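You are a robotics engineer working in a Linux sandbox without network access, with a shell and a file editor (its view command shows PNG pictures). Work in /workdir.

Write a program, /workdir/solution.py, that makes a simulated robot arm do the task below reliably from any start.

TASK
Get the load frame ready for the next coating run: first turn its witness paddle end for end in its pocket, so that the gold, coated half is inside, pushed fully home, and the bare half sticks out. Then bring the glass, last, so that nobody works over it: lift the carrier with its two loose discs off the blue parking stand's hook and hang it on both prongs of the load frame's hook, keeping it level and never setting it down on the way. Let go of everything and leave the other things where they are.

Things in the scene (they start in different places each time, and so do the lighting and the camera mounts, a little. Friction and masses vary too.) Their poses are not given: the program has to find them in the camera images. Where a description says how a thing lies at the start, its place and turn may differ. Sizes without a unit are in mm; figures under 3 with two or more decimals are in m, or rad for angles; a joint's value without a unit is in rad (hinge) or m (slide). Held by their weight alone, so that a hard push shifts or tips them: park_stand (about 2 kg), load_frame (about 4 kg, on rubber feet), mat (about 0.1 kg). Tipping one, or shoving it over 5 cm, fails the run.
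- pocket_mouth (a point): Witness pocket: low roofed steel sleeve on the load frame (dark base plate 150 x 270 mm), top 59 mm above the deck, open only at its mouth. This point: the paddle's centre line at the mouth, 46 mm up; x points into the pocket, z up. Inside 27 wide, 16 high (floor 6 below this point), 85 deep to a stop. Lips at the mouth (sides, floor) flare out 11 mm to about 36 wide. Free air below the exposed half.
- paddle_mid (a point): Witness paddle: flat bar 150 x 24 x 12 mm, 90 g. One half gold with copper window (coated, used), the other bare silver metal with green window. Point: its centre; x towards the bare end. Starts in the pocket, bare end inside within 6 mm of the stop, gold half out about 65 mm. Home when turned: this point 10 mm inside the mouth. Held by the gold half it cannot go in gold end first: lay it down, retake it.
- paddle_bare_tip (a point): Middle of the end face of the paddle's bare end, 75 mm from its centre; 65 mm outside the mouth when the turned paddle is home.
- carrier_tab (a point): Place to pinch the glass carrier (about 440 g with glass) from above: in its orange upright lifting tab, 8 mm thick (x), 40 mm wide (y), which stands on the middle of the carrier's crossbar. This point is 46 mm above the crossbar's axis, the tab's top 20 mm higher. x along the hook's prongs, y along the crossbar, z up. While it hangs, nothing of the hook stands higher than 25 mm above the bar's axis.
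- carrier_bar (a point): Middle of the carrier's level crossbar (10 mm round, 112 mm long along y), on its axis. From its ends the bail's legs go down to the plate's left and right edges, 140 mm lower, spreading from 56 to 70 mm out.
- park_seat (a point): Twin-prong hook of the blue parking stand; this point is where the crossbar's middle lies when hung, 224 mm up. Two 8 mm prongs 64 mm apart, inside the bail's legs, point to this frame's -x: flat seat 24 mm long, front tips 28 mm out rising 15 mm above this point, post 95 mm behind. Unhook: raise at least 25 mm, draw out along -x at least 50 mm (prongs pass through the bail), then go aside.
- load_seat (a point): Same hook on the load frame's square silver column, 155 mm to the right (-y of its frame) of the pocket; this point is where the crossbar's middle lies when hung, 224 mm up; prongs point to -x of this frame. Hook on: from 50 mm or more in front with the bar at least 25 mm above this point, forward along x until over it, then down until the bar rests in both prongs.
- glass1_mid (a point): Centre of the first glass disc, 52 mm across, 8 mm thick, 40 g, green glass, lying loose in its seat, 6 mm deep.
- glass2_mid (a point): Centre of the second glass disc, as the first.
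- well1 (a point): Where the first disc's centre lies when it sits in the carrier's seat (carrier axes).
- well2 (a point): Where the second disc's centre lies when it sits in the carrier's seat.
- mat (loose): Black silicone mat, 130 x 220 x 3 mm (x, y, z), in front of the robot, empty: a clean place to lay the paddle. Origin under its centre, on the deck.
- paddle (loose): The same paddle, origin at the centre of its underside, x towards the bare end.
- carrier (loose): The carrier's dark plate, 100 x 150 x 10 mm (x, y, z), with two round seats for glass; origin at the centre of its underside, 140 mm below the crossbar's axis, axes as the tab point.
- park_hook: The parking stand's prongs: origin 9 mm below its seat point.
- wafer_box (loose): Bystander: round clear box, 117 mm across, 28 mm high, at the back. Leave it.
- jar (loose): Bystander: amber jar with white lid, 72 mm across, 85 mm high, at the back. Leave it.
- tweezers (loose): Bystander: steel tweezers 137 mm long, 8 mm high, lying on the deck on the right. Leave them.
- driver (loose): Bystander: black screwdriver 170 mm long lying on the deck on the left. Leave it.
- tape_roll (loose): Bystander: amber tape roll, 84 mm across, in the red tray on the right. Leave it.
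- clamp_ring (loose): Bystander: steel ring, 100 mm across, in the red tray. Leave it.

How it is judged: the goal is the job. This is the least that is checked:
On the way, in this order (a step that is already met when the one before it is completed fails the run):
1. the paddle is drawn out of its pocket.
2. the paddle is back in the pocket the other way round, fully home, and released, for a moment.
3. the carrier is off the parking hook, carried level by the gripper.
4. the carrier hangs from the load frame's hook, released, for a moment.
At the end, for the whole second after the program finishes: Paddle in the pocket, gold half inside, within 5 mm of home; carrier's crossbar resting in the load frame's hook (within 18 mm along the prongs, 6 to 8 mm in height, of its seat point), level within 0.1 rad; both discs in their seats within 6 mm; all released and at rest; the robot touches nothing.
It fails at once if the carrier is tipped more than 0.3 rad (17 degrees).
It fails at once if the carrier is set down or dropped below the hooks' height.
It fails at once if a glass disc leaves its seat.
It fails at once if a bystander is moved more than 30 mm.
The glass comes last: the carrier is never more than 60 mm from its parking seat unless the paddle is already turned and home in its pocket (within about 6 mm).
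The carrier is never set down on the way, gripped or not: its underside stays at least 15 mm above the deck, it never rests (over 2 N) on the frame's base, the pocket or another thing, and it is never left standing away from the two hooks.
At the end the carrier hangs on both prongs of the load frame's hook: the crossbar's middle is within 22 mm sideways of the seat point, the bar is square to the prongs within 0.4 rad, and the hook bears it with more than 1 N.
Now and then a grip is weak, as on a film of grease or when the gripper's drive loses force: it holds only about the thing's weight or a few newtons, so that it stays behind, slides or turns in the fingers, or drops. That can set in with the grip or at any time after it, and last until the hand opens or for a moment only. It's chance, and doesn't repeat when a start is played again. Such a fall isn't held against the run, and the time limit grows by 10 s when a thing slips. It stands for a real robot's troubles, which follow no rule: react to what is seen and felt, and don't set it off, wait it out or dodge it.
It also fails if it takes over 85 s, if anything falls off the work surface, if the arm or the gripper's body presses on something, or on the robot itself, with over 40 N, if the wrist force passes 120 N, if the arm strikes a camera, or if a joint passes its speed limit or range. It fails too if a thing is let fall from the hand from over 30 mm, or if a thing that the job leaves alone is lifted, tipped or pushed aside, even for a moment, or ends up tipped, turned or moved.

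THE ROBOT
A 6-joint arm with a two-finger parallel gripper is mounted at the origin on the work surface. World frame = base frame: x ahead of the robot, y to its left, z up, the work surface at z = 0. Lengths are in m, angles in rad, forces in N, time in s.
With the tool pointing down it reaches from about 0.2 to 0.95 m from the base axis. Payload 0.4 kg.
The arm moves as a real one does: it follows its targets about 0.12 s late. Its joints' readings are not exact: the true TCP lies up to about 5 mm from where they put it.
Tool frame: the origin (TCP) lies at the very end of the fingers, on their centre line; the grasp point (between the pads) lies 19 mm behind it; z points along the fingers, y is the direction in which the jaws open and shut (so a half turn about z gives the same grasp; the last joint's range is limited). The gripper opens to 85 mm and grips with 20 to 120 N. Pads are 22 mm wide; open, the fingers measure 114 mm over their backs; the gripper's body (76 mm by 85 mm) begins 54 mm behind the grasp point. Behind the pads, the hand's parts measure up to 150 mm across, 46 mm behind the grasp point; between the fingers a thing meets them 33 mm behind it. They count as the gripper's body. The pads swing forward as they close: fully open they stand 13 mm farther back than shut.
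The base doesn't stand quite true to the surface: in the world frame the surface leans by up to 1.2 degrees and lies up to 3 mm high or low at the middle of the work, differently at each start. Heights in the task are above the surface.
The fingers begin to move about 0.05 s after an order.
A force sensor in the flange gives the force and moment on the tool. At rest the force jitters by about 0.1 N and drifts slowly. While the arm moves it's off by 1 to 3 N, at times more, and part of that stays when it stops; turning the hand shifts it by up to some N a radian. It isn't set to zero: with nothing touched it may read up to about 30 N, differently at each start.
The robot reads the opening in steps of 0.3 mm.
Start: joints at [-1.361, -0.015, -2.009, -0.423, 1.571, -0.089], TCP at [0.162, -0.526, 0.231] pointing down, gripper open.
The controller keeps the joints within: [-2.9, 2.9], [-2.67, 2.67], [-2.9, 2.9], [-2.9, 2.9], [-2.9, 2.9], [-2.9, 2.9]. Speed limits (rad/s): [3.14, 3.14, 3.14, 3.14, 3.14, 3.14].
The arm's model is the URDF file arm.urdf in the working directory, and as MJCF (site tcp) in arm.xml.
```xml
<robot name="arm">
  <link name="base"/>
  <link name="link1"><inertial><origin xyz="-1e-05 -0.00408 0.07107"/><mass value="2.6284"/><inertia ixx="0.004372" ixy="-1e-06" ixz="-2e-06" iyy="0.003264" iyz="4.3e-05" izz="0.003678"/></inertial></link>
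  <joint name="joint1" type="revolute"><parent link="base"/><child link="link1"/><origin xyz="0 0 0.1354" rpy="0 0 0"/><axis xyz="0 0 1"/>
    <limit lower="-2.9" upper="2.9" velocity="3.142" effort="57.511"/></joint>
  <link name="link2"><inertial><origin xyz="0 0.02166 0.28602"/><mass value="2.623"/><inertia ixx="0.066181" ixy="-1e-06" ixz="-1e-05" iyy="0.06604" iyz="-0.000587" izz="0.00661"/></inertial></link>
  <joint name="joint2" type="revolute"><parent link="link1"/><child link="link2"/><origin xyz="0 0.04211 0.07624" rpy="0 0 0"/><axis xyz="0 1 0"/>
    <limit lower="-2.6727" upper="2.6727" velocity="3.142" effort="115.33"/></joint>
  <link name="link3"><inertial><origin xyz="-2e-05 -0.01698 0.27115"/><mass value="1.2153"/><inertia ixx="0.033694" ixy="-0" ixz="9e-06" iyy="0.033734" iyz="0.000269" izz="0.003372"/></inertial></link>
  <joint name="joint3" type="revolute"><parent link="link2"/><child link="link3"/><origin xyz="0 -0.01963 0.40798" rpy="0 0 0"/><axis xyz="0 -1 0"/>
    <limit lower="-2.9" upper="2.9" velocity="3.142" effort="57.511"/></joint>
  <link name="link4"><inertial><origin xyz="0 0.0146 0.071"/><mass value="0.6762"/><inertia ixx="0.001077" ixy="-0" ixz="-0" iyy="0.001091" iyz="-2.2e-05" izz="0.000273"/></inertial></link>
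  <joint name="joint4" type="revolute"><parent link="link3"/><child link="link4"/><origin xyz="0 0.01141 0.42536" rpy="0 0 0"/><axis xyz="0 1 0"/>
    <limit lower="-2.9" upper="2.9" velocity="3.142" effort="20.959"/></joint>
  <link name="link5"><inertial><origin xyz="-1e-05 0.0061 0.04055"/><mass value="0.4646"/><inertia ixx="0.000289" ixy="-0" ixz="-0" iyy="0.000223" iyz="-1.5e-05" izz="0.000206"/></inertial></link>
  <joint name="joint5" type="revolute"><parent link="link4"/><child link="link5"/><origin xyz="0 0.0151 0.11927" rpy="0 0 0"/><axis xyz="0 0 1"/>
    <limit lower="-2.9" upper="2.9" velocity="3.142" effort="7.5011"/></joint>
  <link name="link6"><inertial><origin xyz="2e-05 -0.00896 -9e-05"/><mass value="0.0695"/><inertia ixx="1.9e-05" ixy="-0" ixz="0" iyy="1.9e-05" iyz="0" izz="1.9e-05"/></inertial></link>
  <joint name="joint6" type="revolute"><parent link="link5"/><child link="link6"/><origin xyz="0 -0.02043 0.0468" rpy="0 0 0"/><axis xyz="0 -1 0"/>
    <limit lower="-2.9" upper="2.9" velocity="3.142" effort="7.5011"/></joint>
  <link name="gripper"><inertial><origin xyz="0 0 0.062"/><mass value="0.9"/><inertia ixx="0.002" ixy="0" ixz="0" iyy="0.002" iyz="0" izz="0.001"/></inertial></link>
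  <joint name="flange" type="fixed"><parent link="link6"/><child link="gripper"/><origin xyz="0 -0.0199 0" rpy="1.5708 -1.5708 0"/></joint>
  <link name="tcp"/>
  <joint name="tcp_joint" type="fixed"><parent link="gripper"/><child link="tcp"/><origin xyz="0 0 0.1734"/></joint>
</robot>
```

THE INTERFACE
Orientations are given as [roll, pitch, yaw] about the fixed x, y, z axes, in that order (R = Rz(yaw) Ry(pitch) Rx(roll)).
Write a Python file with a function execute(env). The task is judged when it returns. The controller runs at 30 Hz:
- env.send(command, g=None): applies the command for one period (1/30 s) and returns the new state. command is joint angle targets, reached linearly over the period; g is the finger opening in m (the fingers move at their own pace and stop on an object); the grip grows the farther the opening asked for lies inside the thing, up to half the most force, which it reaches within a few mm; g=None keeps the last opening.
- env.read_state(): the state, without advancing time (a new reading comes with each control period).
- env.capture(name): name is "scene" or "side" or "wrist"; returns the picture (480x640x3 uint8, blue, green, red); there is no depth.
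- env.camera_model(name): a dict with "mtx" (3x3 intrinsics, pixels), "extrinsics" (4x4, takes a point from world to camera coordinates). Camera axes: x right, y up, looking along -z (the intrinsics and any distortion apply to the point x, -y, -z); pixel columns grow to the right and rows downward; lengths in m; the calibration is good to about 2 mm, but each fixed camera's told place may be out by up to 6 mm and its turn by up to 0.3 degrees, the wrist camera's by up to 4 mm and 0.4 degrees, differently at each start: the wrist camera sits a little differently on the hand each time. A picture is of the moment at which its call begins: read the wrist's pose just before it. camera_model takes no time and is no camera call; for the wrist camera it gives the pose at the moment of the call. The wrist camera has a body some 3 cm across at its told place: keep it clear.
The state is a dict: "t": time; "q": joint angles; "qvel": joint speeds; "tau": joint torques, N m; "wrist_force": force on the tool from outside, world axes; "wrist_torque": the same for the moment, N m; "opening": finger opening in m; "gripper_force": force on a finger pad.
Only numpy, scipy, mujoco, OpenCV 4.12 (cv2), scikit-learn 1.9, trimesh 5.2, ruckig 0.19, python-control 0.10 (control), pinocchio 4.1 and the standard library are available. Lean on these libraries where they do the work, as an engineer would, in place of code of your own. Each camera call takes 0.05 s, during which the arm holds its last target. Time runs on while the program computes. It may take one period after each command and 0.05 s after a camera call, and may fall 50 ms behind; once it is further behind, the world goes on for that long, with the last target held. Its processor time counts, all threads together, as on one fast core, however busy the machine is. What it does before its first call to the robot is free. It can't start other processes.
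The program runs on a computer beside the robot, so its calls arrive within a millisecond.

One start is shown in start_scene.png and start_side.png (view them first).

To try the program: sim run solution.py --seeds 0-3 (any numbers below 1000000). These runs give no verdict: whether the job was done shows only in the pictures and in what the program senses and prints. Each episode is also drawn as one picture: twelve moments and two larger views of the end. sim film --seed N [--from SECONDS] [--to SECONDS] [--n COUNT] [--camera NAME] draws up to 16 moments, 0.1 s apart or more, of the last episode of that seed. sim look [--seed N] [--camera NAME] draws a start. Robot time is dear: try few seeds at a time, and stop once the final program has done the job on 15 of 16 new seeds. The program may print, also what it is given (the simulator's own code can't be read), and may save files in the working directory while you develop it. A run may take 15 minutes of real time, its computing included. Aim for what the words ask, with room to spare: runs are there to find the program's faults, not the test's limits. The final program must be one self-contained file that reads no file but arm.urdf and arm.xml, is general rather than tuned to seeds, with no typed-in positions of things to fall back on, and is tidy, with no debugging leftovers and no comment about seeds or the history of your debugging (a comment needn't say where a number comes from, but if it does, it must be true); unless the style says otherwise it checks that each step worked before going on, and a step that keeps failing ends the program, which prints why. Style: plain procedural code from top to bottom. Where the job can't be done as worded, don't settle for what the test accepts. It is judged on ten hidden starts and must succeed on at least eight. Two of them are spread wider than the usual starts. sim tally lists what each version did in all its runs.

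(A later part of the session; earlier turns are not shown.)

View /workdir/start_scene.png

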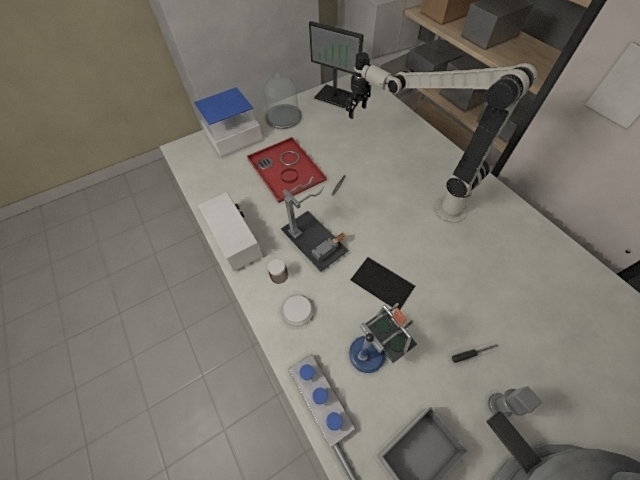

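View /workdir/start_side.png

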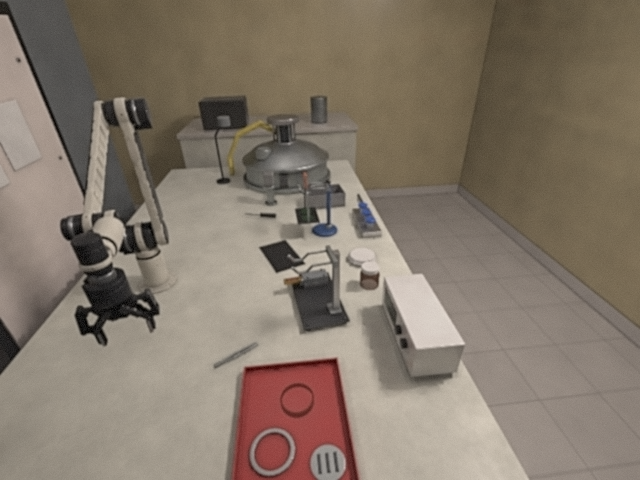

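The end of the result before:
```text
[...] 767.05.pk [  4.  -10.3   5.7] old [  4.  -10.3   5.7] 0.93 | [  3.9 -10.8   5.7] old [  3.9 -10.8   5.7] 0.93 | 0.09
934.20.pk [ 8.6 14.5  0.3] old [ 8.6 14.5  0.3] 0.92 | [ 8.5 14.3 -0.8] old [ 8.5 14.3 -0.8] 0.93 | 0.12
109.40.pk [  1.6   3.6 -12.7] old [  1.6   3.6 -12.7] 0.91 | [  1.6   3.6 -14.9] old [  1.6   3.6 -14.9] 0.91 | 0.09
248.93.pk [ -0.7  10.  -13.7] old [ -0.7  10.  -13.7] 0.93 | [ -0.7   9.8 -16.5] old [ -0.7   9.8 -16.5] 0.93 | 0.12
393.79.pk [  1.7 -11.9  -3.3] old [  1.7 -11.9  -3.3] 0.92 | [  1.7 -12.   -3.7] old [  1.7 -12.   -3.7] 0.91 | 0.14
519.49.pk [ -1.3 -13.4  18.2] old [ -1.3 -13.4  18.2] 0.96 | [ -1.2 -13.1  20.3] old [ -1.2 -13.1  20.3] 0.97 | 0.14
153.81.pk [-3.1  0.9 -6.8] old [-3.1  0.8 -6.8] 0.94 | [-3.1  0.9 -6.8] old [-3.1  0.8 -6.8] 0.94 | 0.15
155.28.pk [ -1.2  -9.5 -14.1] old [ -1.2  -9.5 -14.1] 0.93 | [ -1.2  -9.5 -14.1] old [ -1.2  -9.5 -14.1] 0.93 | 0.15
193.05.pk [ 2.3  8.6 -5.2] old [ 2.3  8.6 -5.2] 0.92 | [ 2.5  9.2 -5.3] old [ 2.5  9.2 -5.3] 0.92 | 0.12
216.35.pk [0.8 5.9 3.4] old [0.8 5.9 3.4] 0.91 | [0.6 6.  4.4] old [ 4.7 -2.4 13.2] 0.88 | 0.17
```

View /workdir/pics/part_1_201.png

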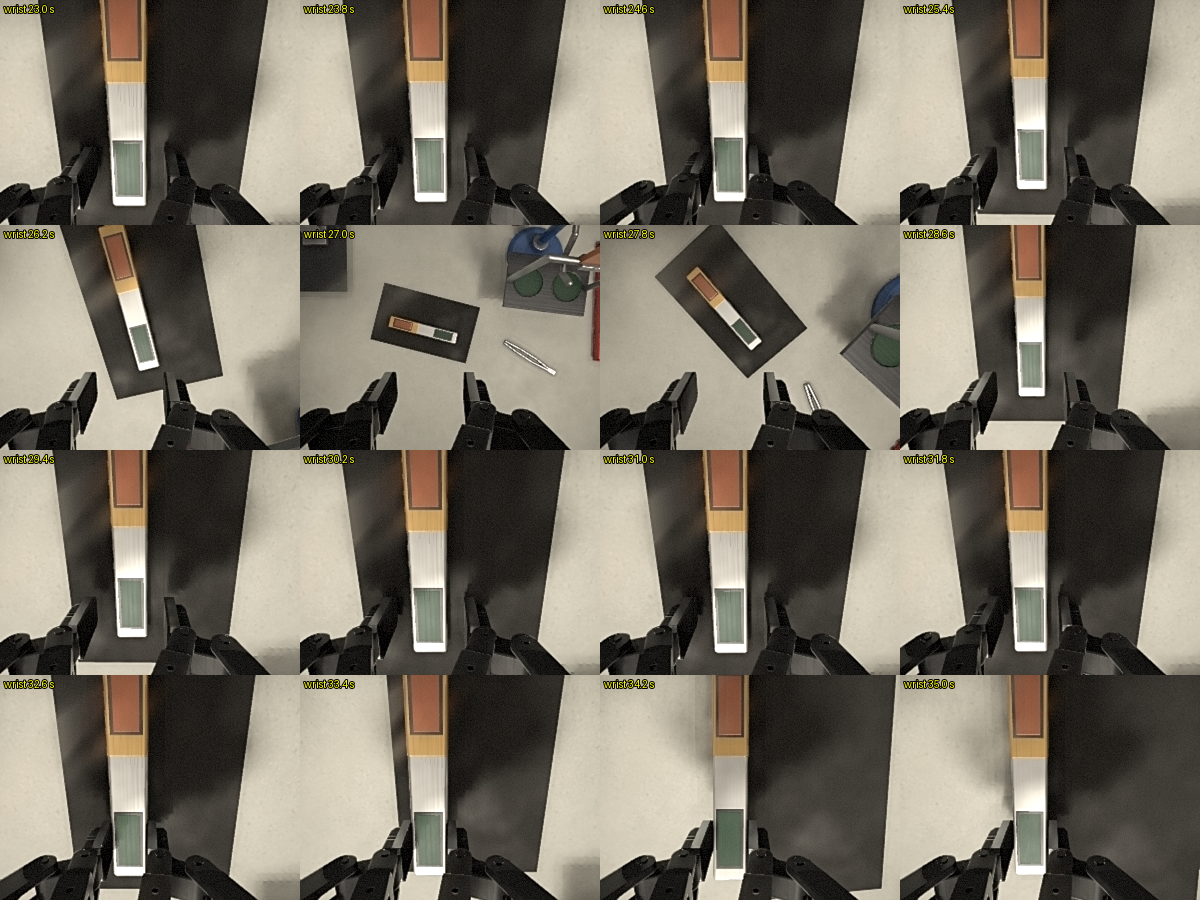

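```bash
cd /workdir; python -m pyflakes solution.py; awk 'length>106' solution.py; md5sum solution.py; sim run solution.py --seeds 300-307 | grep -v -e drawn -e printed -e found
```

```text
6d10c64420330575c3520cc093b32b8c  solution.py
seed 300: ran (75.96 s, 0.71 s of it while the program computed)
  peaks (forces smoothed over 0.04 s; joint_speed as a share of its limit): {'wrist_N': 20.98, 'joint_speed': 0.62}
     18.6 s  the paddle is laid down
     24.9 s  the paddle slipped
     33.2 s  no firm grip on the paddle
     41.3 s  no firm grip on the paddle
     60.1 s  the paddle is turned and home, within 0.7 mm
     74.6 s  the carrier hangs on the load frame, [ 1.4 -0.1 -1.9] mm from the seat
seed 301: ran (50.34 s, 0.89 s of it while the program computed)
  peaks (forces smoothed over 0.04 s; joint_speed as a share of its limit): {'wrist_N': 21.25, 'joint_speed': 0.61}
     18.4 s  the paddle is laid down
     34.9 s  the paddle is turned and home, within 0.2 mm
     48.9 s  the carrier hangs on the load frame, [ 0.6 -1.   0.4] mm from the seat
seed 302: ran (49.48 s, 0.68 s of it while the program computed)
  peaks (forces smoothed over 0.04 s; joint_speed as a share of its limit): {'wrist_N': 20.69, 'joint_speed': 0.61}
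     18.4 s  the paddle is laid down
     34.9 s  the paddle is turned and home, within 0.4 mm
     48.1 s  the carrier hangs on the load frame, [ 0.7 -1.7 -1.5] mm from the seat
seed 303: ran (51.59 s, 0.61 s of it while the program computed)
  peaks (forces smoothed over 0.04 s; joint_speed as a share of its limit): {'wrist_N': 15.36, 'joint_speed': 0.62}
     18.5 s  the paddle is laid down
     35.4 s  the paddle is turned and home, within 0.5 mm
     50.2 s  the carrier hangs on the load frame, [ 0.8 -1.1 -1. ] mm from the seat
seed 304: ran (66.85 s, 0.75 s of it while the program computed)
  peaks (forces smoothed over 0.04 s; joint_speed as a share of its limit): {'wrist_N': 19.24, 'joint_speed': 0.64}
     12.1 s  the paddle's tip has moved 7 mm in the hand
     18.8 s  the paddle is laid down
     24.9 s  the paddle slipped
     43.9 s  the paddle is turned and home, within 0.3 mm
     49.9 s  the carrier slipped while being lifted
     61.1 s  the carrier slid on the way
     65.5 s  the carrier hangs on the load frame, [-0.1 -3.2 -2.1] mm from the seat
seed 305: ran (49.88 s, 0.58 s of it while the program computed)
  peaks (forces smoothed over 0.04 s; joint_speed as a share of its limit): {'wrist_N': 23.97, 'joint_speed': 0.61}
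     18.1 s  the paddle is laid down
     34.9 s  the paddle is turned and home, within 0.2 mm
     48.5 s  the carrier hangs on the load frame, [ 0.6 -1.6 -0.5] mm from the seat
seed 306: ran (49.57 s, 0.7 s of it while the program computed)
  peaks (forces smoothed over 0.04 s; joint_speed as a share of its limit): {'wrist_N': 18.84, 'joint_speed': 0.61}
     18.0 s  the paddle is laid down
     34.9 s  the paddle is turned and home, within 0.3 mm
     48.2 s  the carrier hangs on the load frame, [ 1.3 -1.2 -2.4] mm from the seat
seed 307: ran (50.07 s, 0.62 s of it while the program computed)
  peaks (forces smoothed over 0.04 s; joint_speed as a share of its limit): {'wrist_N': 18.81, 'joint_speed': 0.65}
     18.0 s  the paddle is laid down
     34.3 s  the paddle is turned and home, within 0.2 mm
     48.7 s  the carrier hangs on the load frame, [ 0.9 -1.1 -2.2] mm from the seat
8 run
```

```bash
cd /workdir; sim run solution.py --seeds 308-315 | grep -v -e drawn -e printed -e found; python - <<'E'
import pickle,glob,cv2,numpy as np
L=pickle.load(open('d/run_1799221216.35.pk','rb'))
print([(round(s['t'],1),round(s['opening']*1e3,1),round(s['gripper_force'],1)) for q,g,s in L['ticks'] if 24<s['t']<24.9][::3])
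import os
I=[cv2.imread(max(glob.glob(f'pics/film_*_{s}.png'),key=os.path.getmtime))[675:] for s in range(300,316)]
for k in(0,1):cv2.imwrite(f'd/e{k}.png',cv2.resize(np.vstack([np.hstack(I[8*k+j:8*k+j+2]) for j in(0,2,4,6)]),None,fx=.83,fy=.83,interpolation=cv2.INTER_AREA))
E
sim tally solution.py | tail -30; md5sum solution.py
```

View /workdir/d/e0.png

View /workdir/d/e1.png

```text
seed 308: ran (51.4 s, 0.58 s of it while the program computed)
  peaks (forces smoothed over 0.04 s; joint_speed as a share of its limit): {'wrist_N': 17.04, 'joint_speed': 0.61}
     19.1 s  the paddle is laid down
     35.3 s  the paddle is turned and home, within 0.3 mm
     50.0 s  the carrier hangs on the load frame, [ 0.  -2.1 -1.7] mm from the seat
seed 309: ran (50.73 s, 0.78 s of it while the program computed)
  peaks (forces smoothed over 0.04 s; joint_speed as a share of its limit): {'wrist_N': 19.27, 'joint_speed': 0.62}
     17.9 s  the paddle is laid down
     35.0 s  the paddle is turned and home, within 0.2 mm
     49.3 s  the carrier hangs on the load frame, [ 0.5 -0.9 -1.3] mm from the seat
seed 310: ran (50.39 s, 0.66 s of it while the program computed)
  peaks (forces smoothed over 0.04 s; joint_speed as a share of its limit): {'wrist_N': 15.85, 'joint_speed': 0.62}
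     18.0 s  the paddle is laid down
     35.4 s  the paddle is turned and home, within 0.4 mm
     49.0 s  the carrier hangs on the load frame, [ 1.4  0.1 -1.2] mm from the seat
seed 311: ran (53.56 s, 0.82 s of it while the program computed)
  peaks (forces smoothed over 0.04 s; joint_speed as a share of its limit): {'wrist_N': 19.83, 'joint_speed': 0.62}
     18.5 s  the paddle is laid down
     35.9 s  the paddle is turned and home, within 0.4 mm
     52.2 s  the carrier hangs on the load frame, [ 0.5  0.8 -0.7] mm from the seat
seed 312: ran (51.8 s, 0.92 s of it while the program computed)
  peaks (forces smoothed over 0.04 s; joint_speed as a share of its limit): {'wrist_N': 20.7, 'joint_speed': 0.62}
     17.8 s  the paddle is laid down
     35.6 s  the paddle is turned and home, within 0.3 mm
     50.4 s  the carrier hangs on the load frame, [ 1.2  0.9 -1.1] mm from the seat
seed 313: ran (57.28 s, 0.88 s of it while the program computed)
  peaks (forces smoothed over 0.04 s; joint_speed as a share of its limit): {'wrist_N': 21.07, 'joint_speed': 0.63}
     10.1 s  no firm grip on the paddle
     24.9 s  the paddle is laid down
     41.4 s  the paddle is turned and home, within 0.3 mm
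     55.9 s  the carrier hangs on the load frame, [ 0.5 -0.1 -1.2] mm from the seat
seed 314: ran (50.19 s, 0.78 s of it while the program computed)
  peaks (forces smoothed over 0.04 s; joint_speed as a share of its limit): {'wrist_N': 21.98, 'joint_speed': 0.61}
     18.3 s  the paddle is laid down
     34.8 s  the paddle is turned and home, within 0.4 mm
     48.8 s  the carrier hangs on the load frame, [ 0.5 -1.9 -2.7] mm from the seat
seed 315: ran (58.57 s, 0.8 s of it while the program computed)
  peaks (forces smoothed over 0.04 s; joint_speed as a share of its limit): {'wrist_N': 20.71, 'joint_speed': 0.64}
     10.0 s  no firm grip on the paddle
     25.4 s  the paddle is laid down
     41.8 s  the paddle is turned and home, within 0.4 mm
     57.2 s  the carrier hangs on the load frame, [ 0.6 -0.9 -0.7] mm from the seat
8 run
[(24.0, 40.0, 0.0), (24.1, 25.3, 0.0), (24.2, 22.1, 61.6), (24.3, 22.1, 61.6), (24.4, 23.7, 8.4), (24.5, 24.0, 3.4), (24.6, 24.0, 3.4), (24.7, 24.0, 3.3), (24.8, 24.0, 3.3)]
versions 1-1: 1 runs
version 2, probe2.py: 1 runs, on seeds 0; peak wrist force 2 N, highest fall 0 mm, largest shift of a thing to be left alone 0 mm
version 3, dev.py: 5 runs, on seeds 0-4; peak wrist force 22 N, highest fall 1 mm, largest shift of a thing to be left alone 0 mm
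version 4, dev.py: 16 runs, on seeds 5-15,101,103,201-202; peak wrist force 22 N, highest fall 0 mm, largest shift of a thing to be left alone 1 mm
version 5, inj_a.py: 1 runs, on seeds 16; peak wrist force 21 N, highest fall 7 mm, largest shift of a thing to be left alone 0 mm
version 6, inj_b.py: 1 runs, on seeds 17; peak wrist force 25 N, highest fall 20 mm, largest shift of a thing to be left alone 1 mm
version 7, inj_c.py: 1 runs, on seeds 18; peak wrist force 12 N, highest fall 0 mm, largest shift of a thing to be left alone 0 mm
version 8, inj_d.py: 1 runs, on seeds 19; peak wrist force 17 N, highest fall 0 mm, largest shift of a thing to be left alone 0 mm
version 9, inj_e.py: 1 runs, on seeds 20; peak wrist force 18 N, highest fall 0 mm, largest shift of a thing to be left alone 0 mm
version 10, inj_f.py: 1 runs, on seeds 21; peak wrist force 18 N, highest fall 89 mm, largest shift of a thing to be left alone 4 mm
version 11, solution.py: 8 runs, on seeds 100-107; peak wrist force 22 N, highest fall 0 mm, largest shift of a thing to be left alone 1 mm
version 12, solution.py: 10 runs, on seeds 101,103,200-207; peak wrist force 24 N, highest fall 0 mm, largest shift of a thing to be left alone 1 mm
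version 13, solution.py as it stands: 16 runs, on seeds 300-315; peak wrist force 24 N, highest fall 0 mm, largest shift of a thing to be left alone 0 mm
6d10c64420330575c3520cc093b32b8c  solution.py
```

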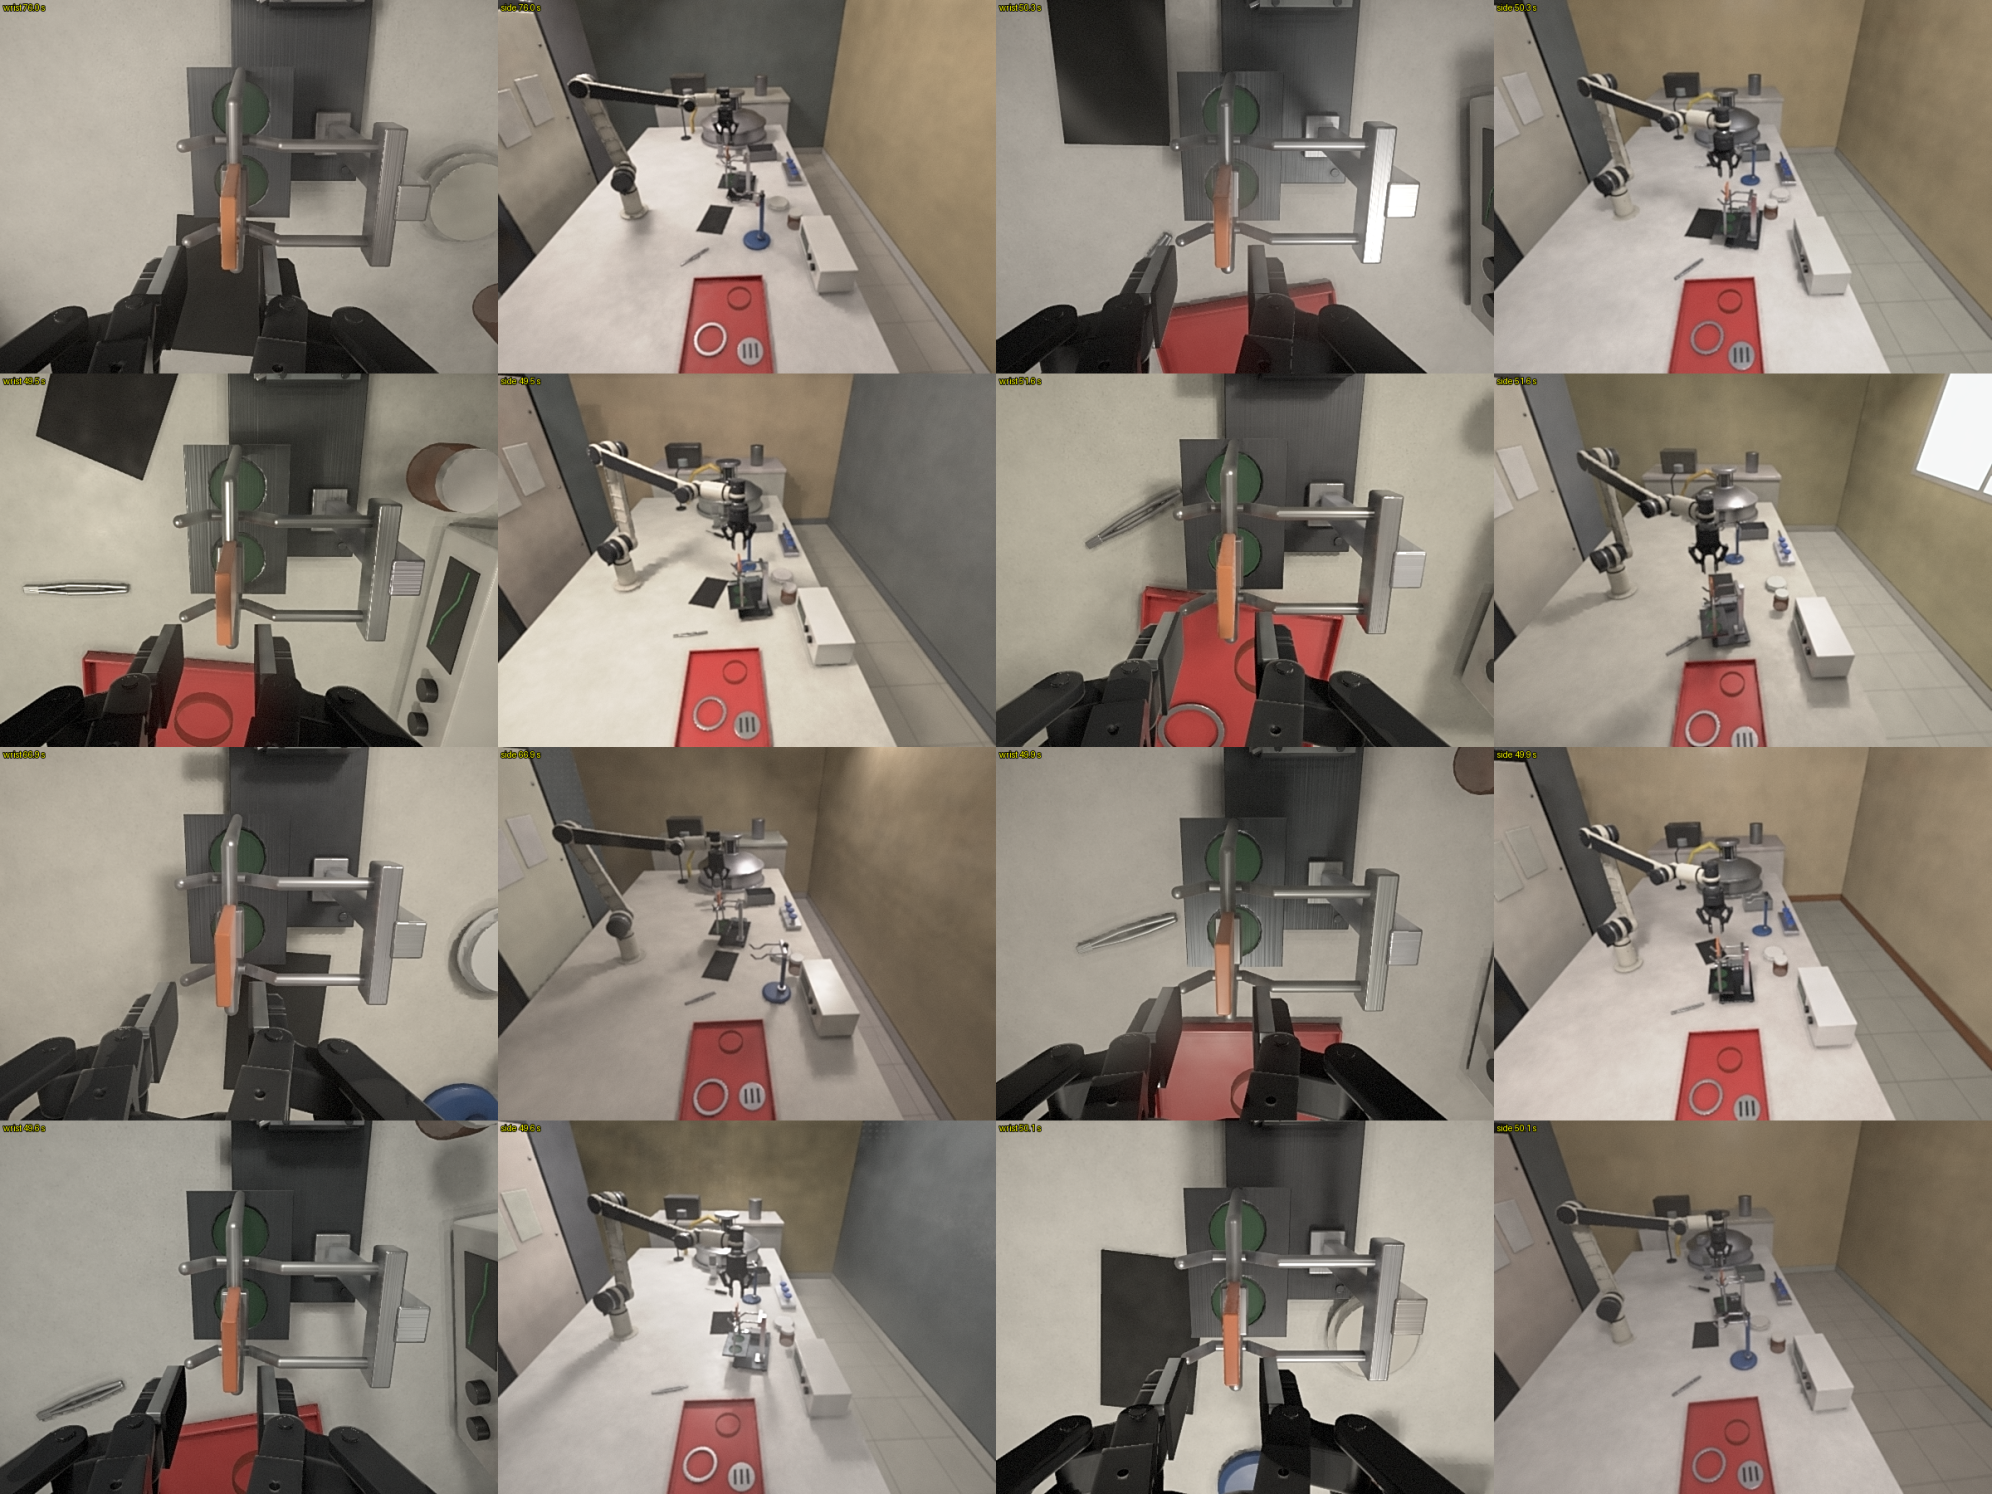

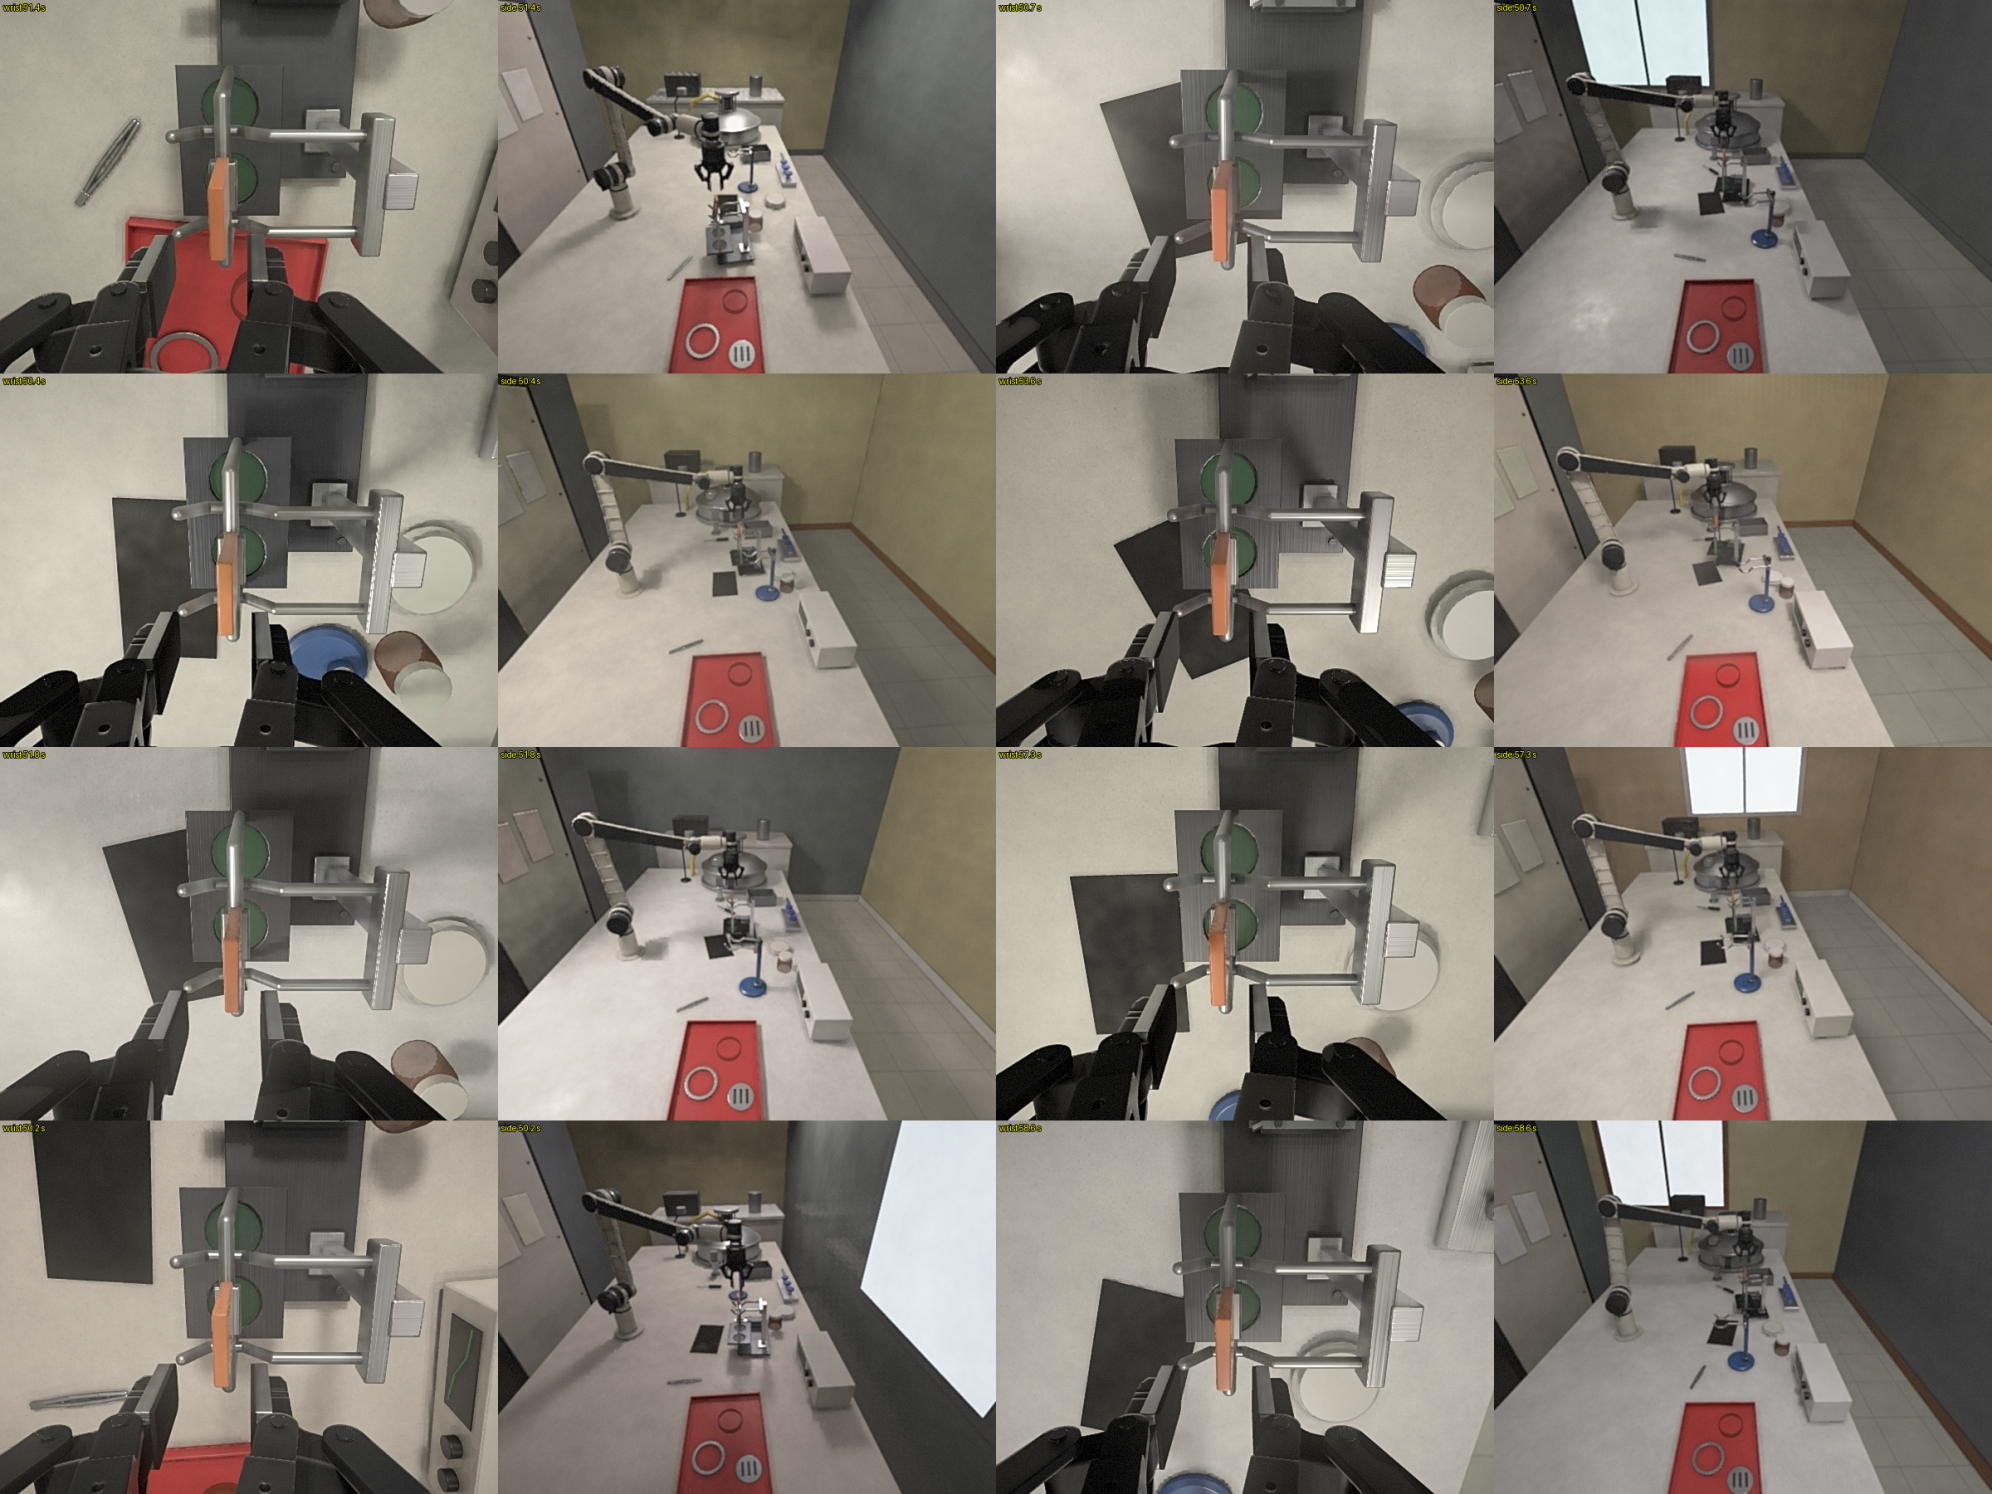

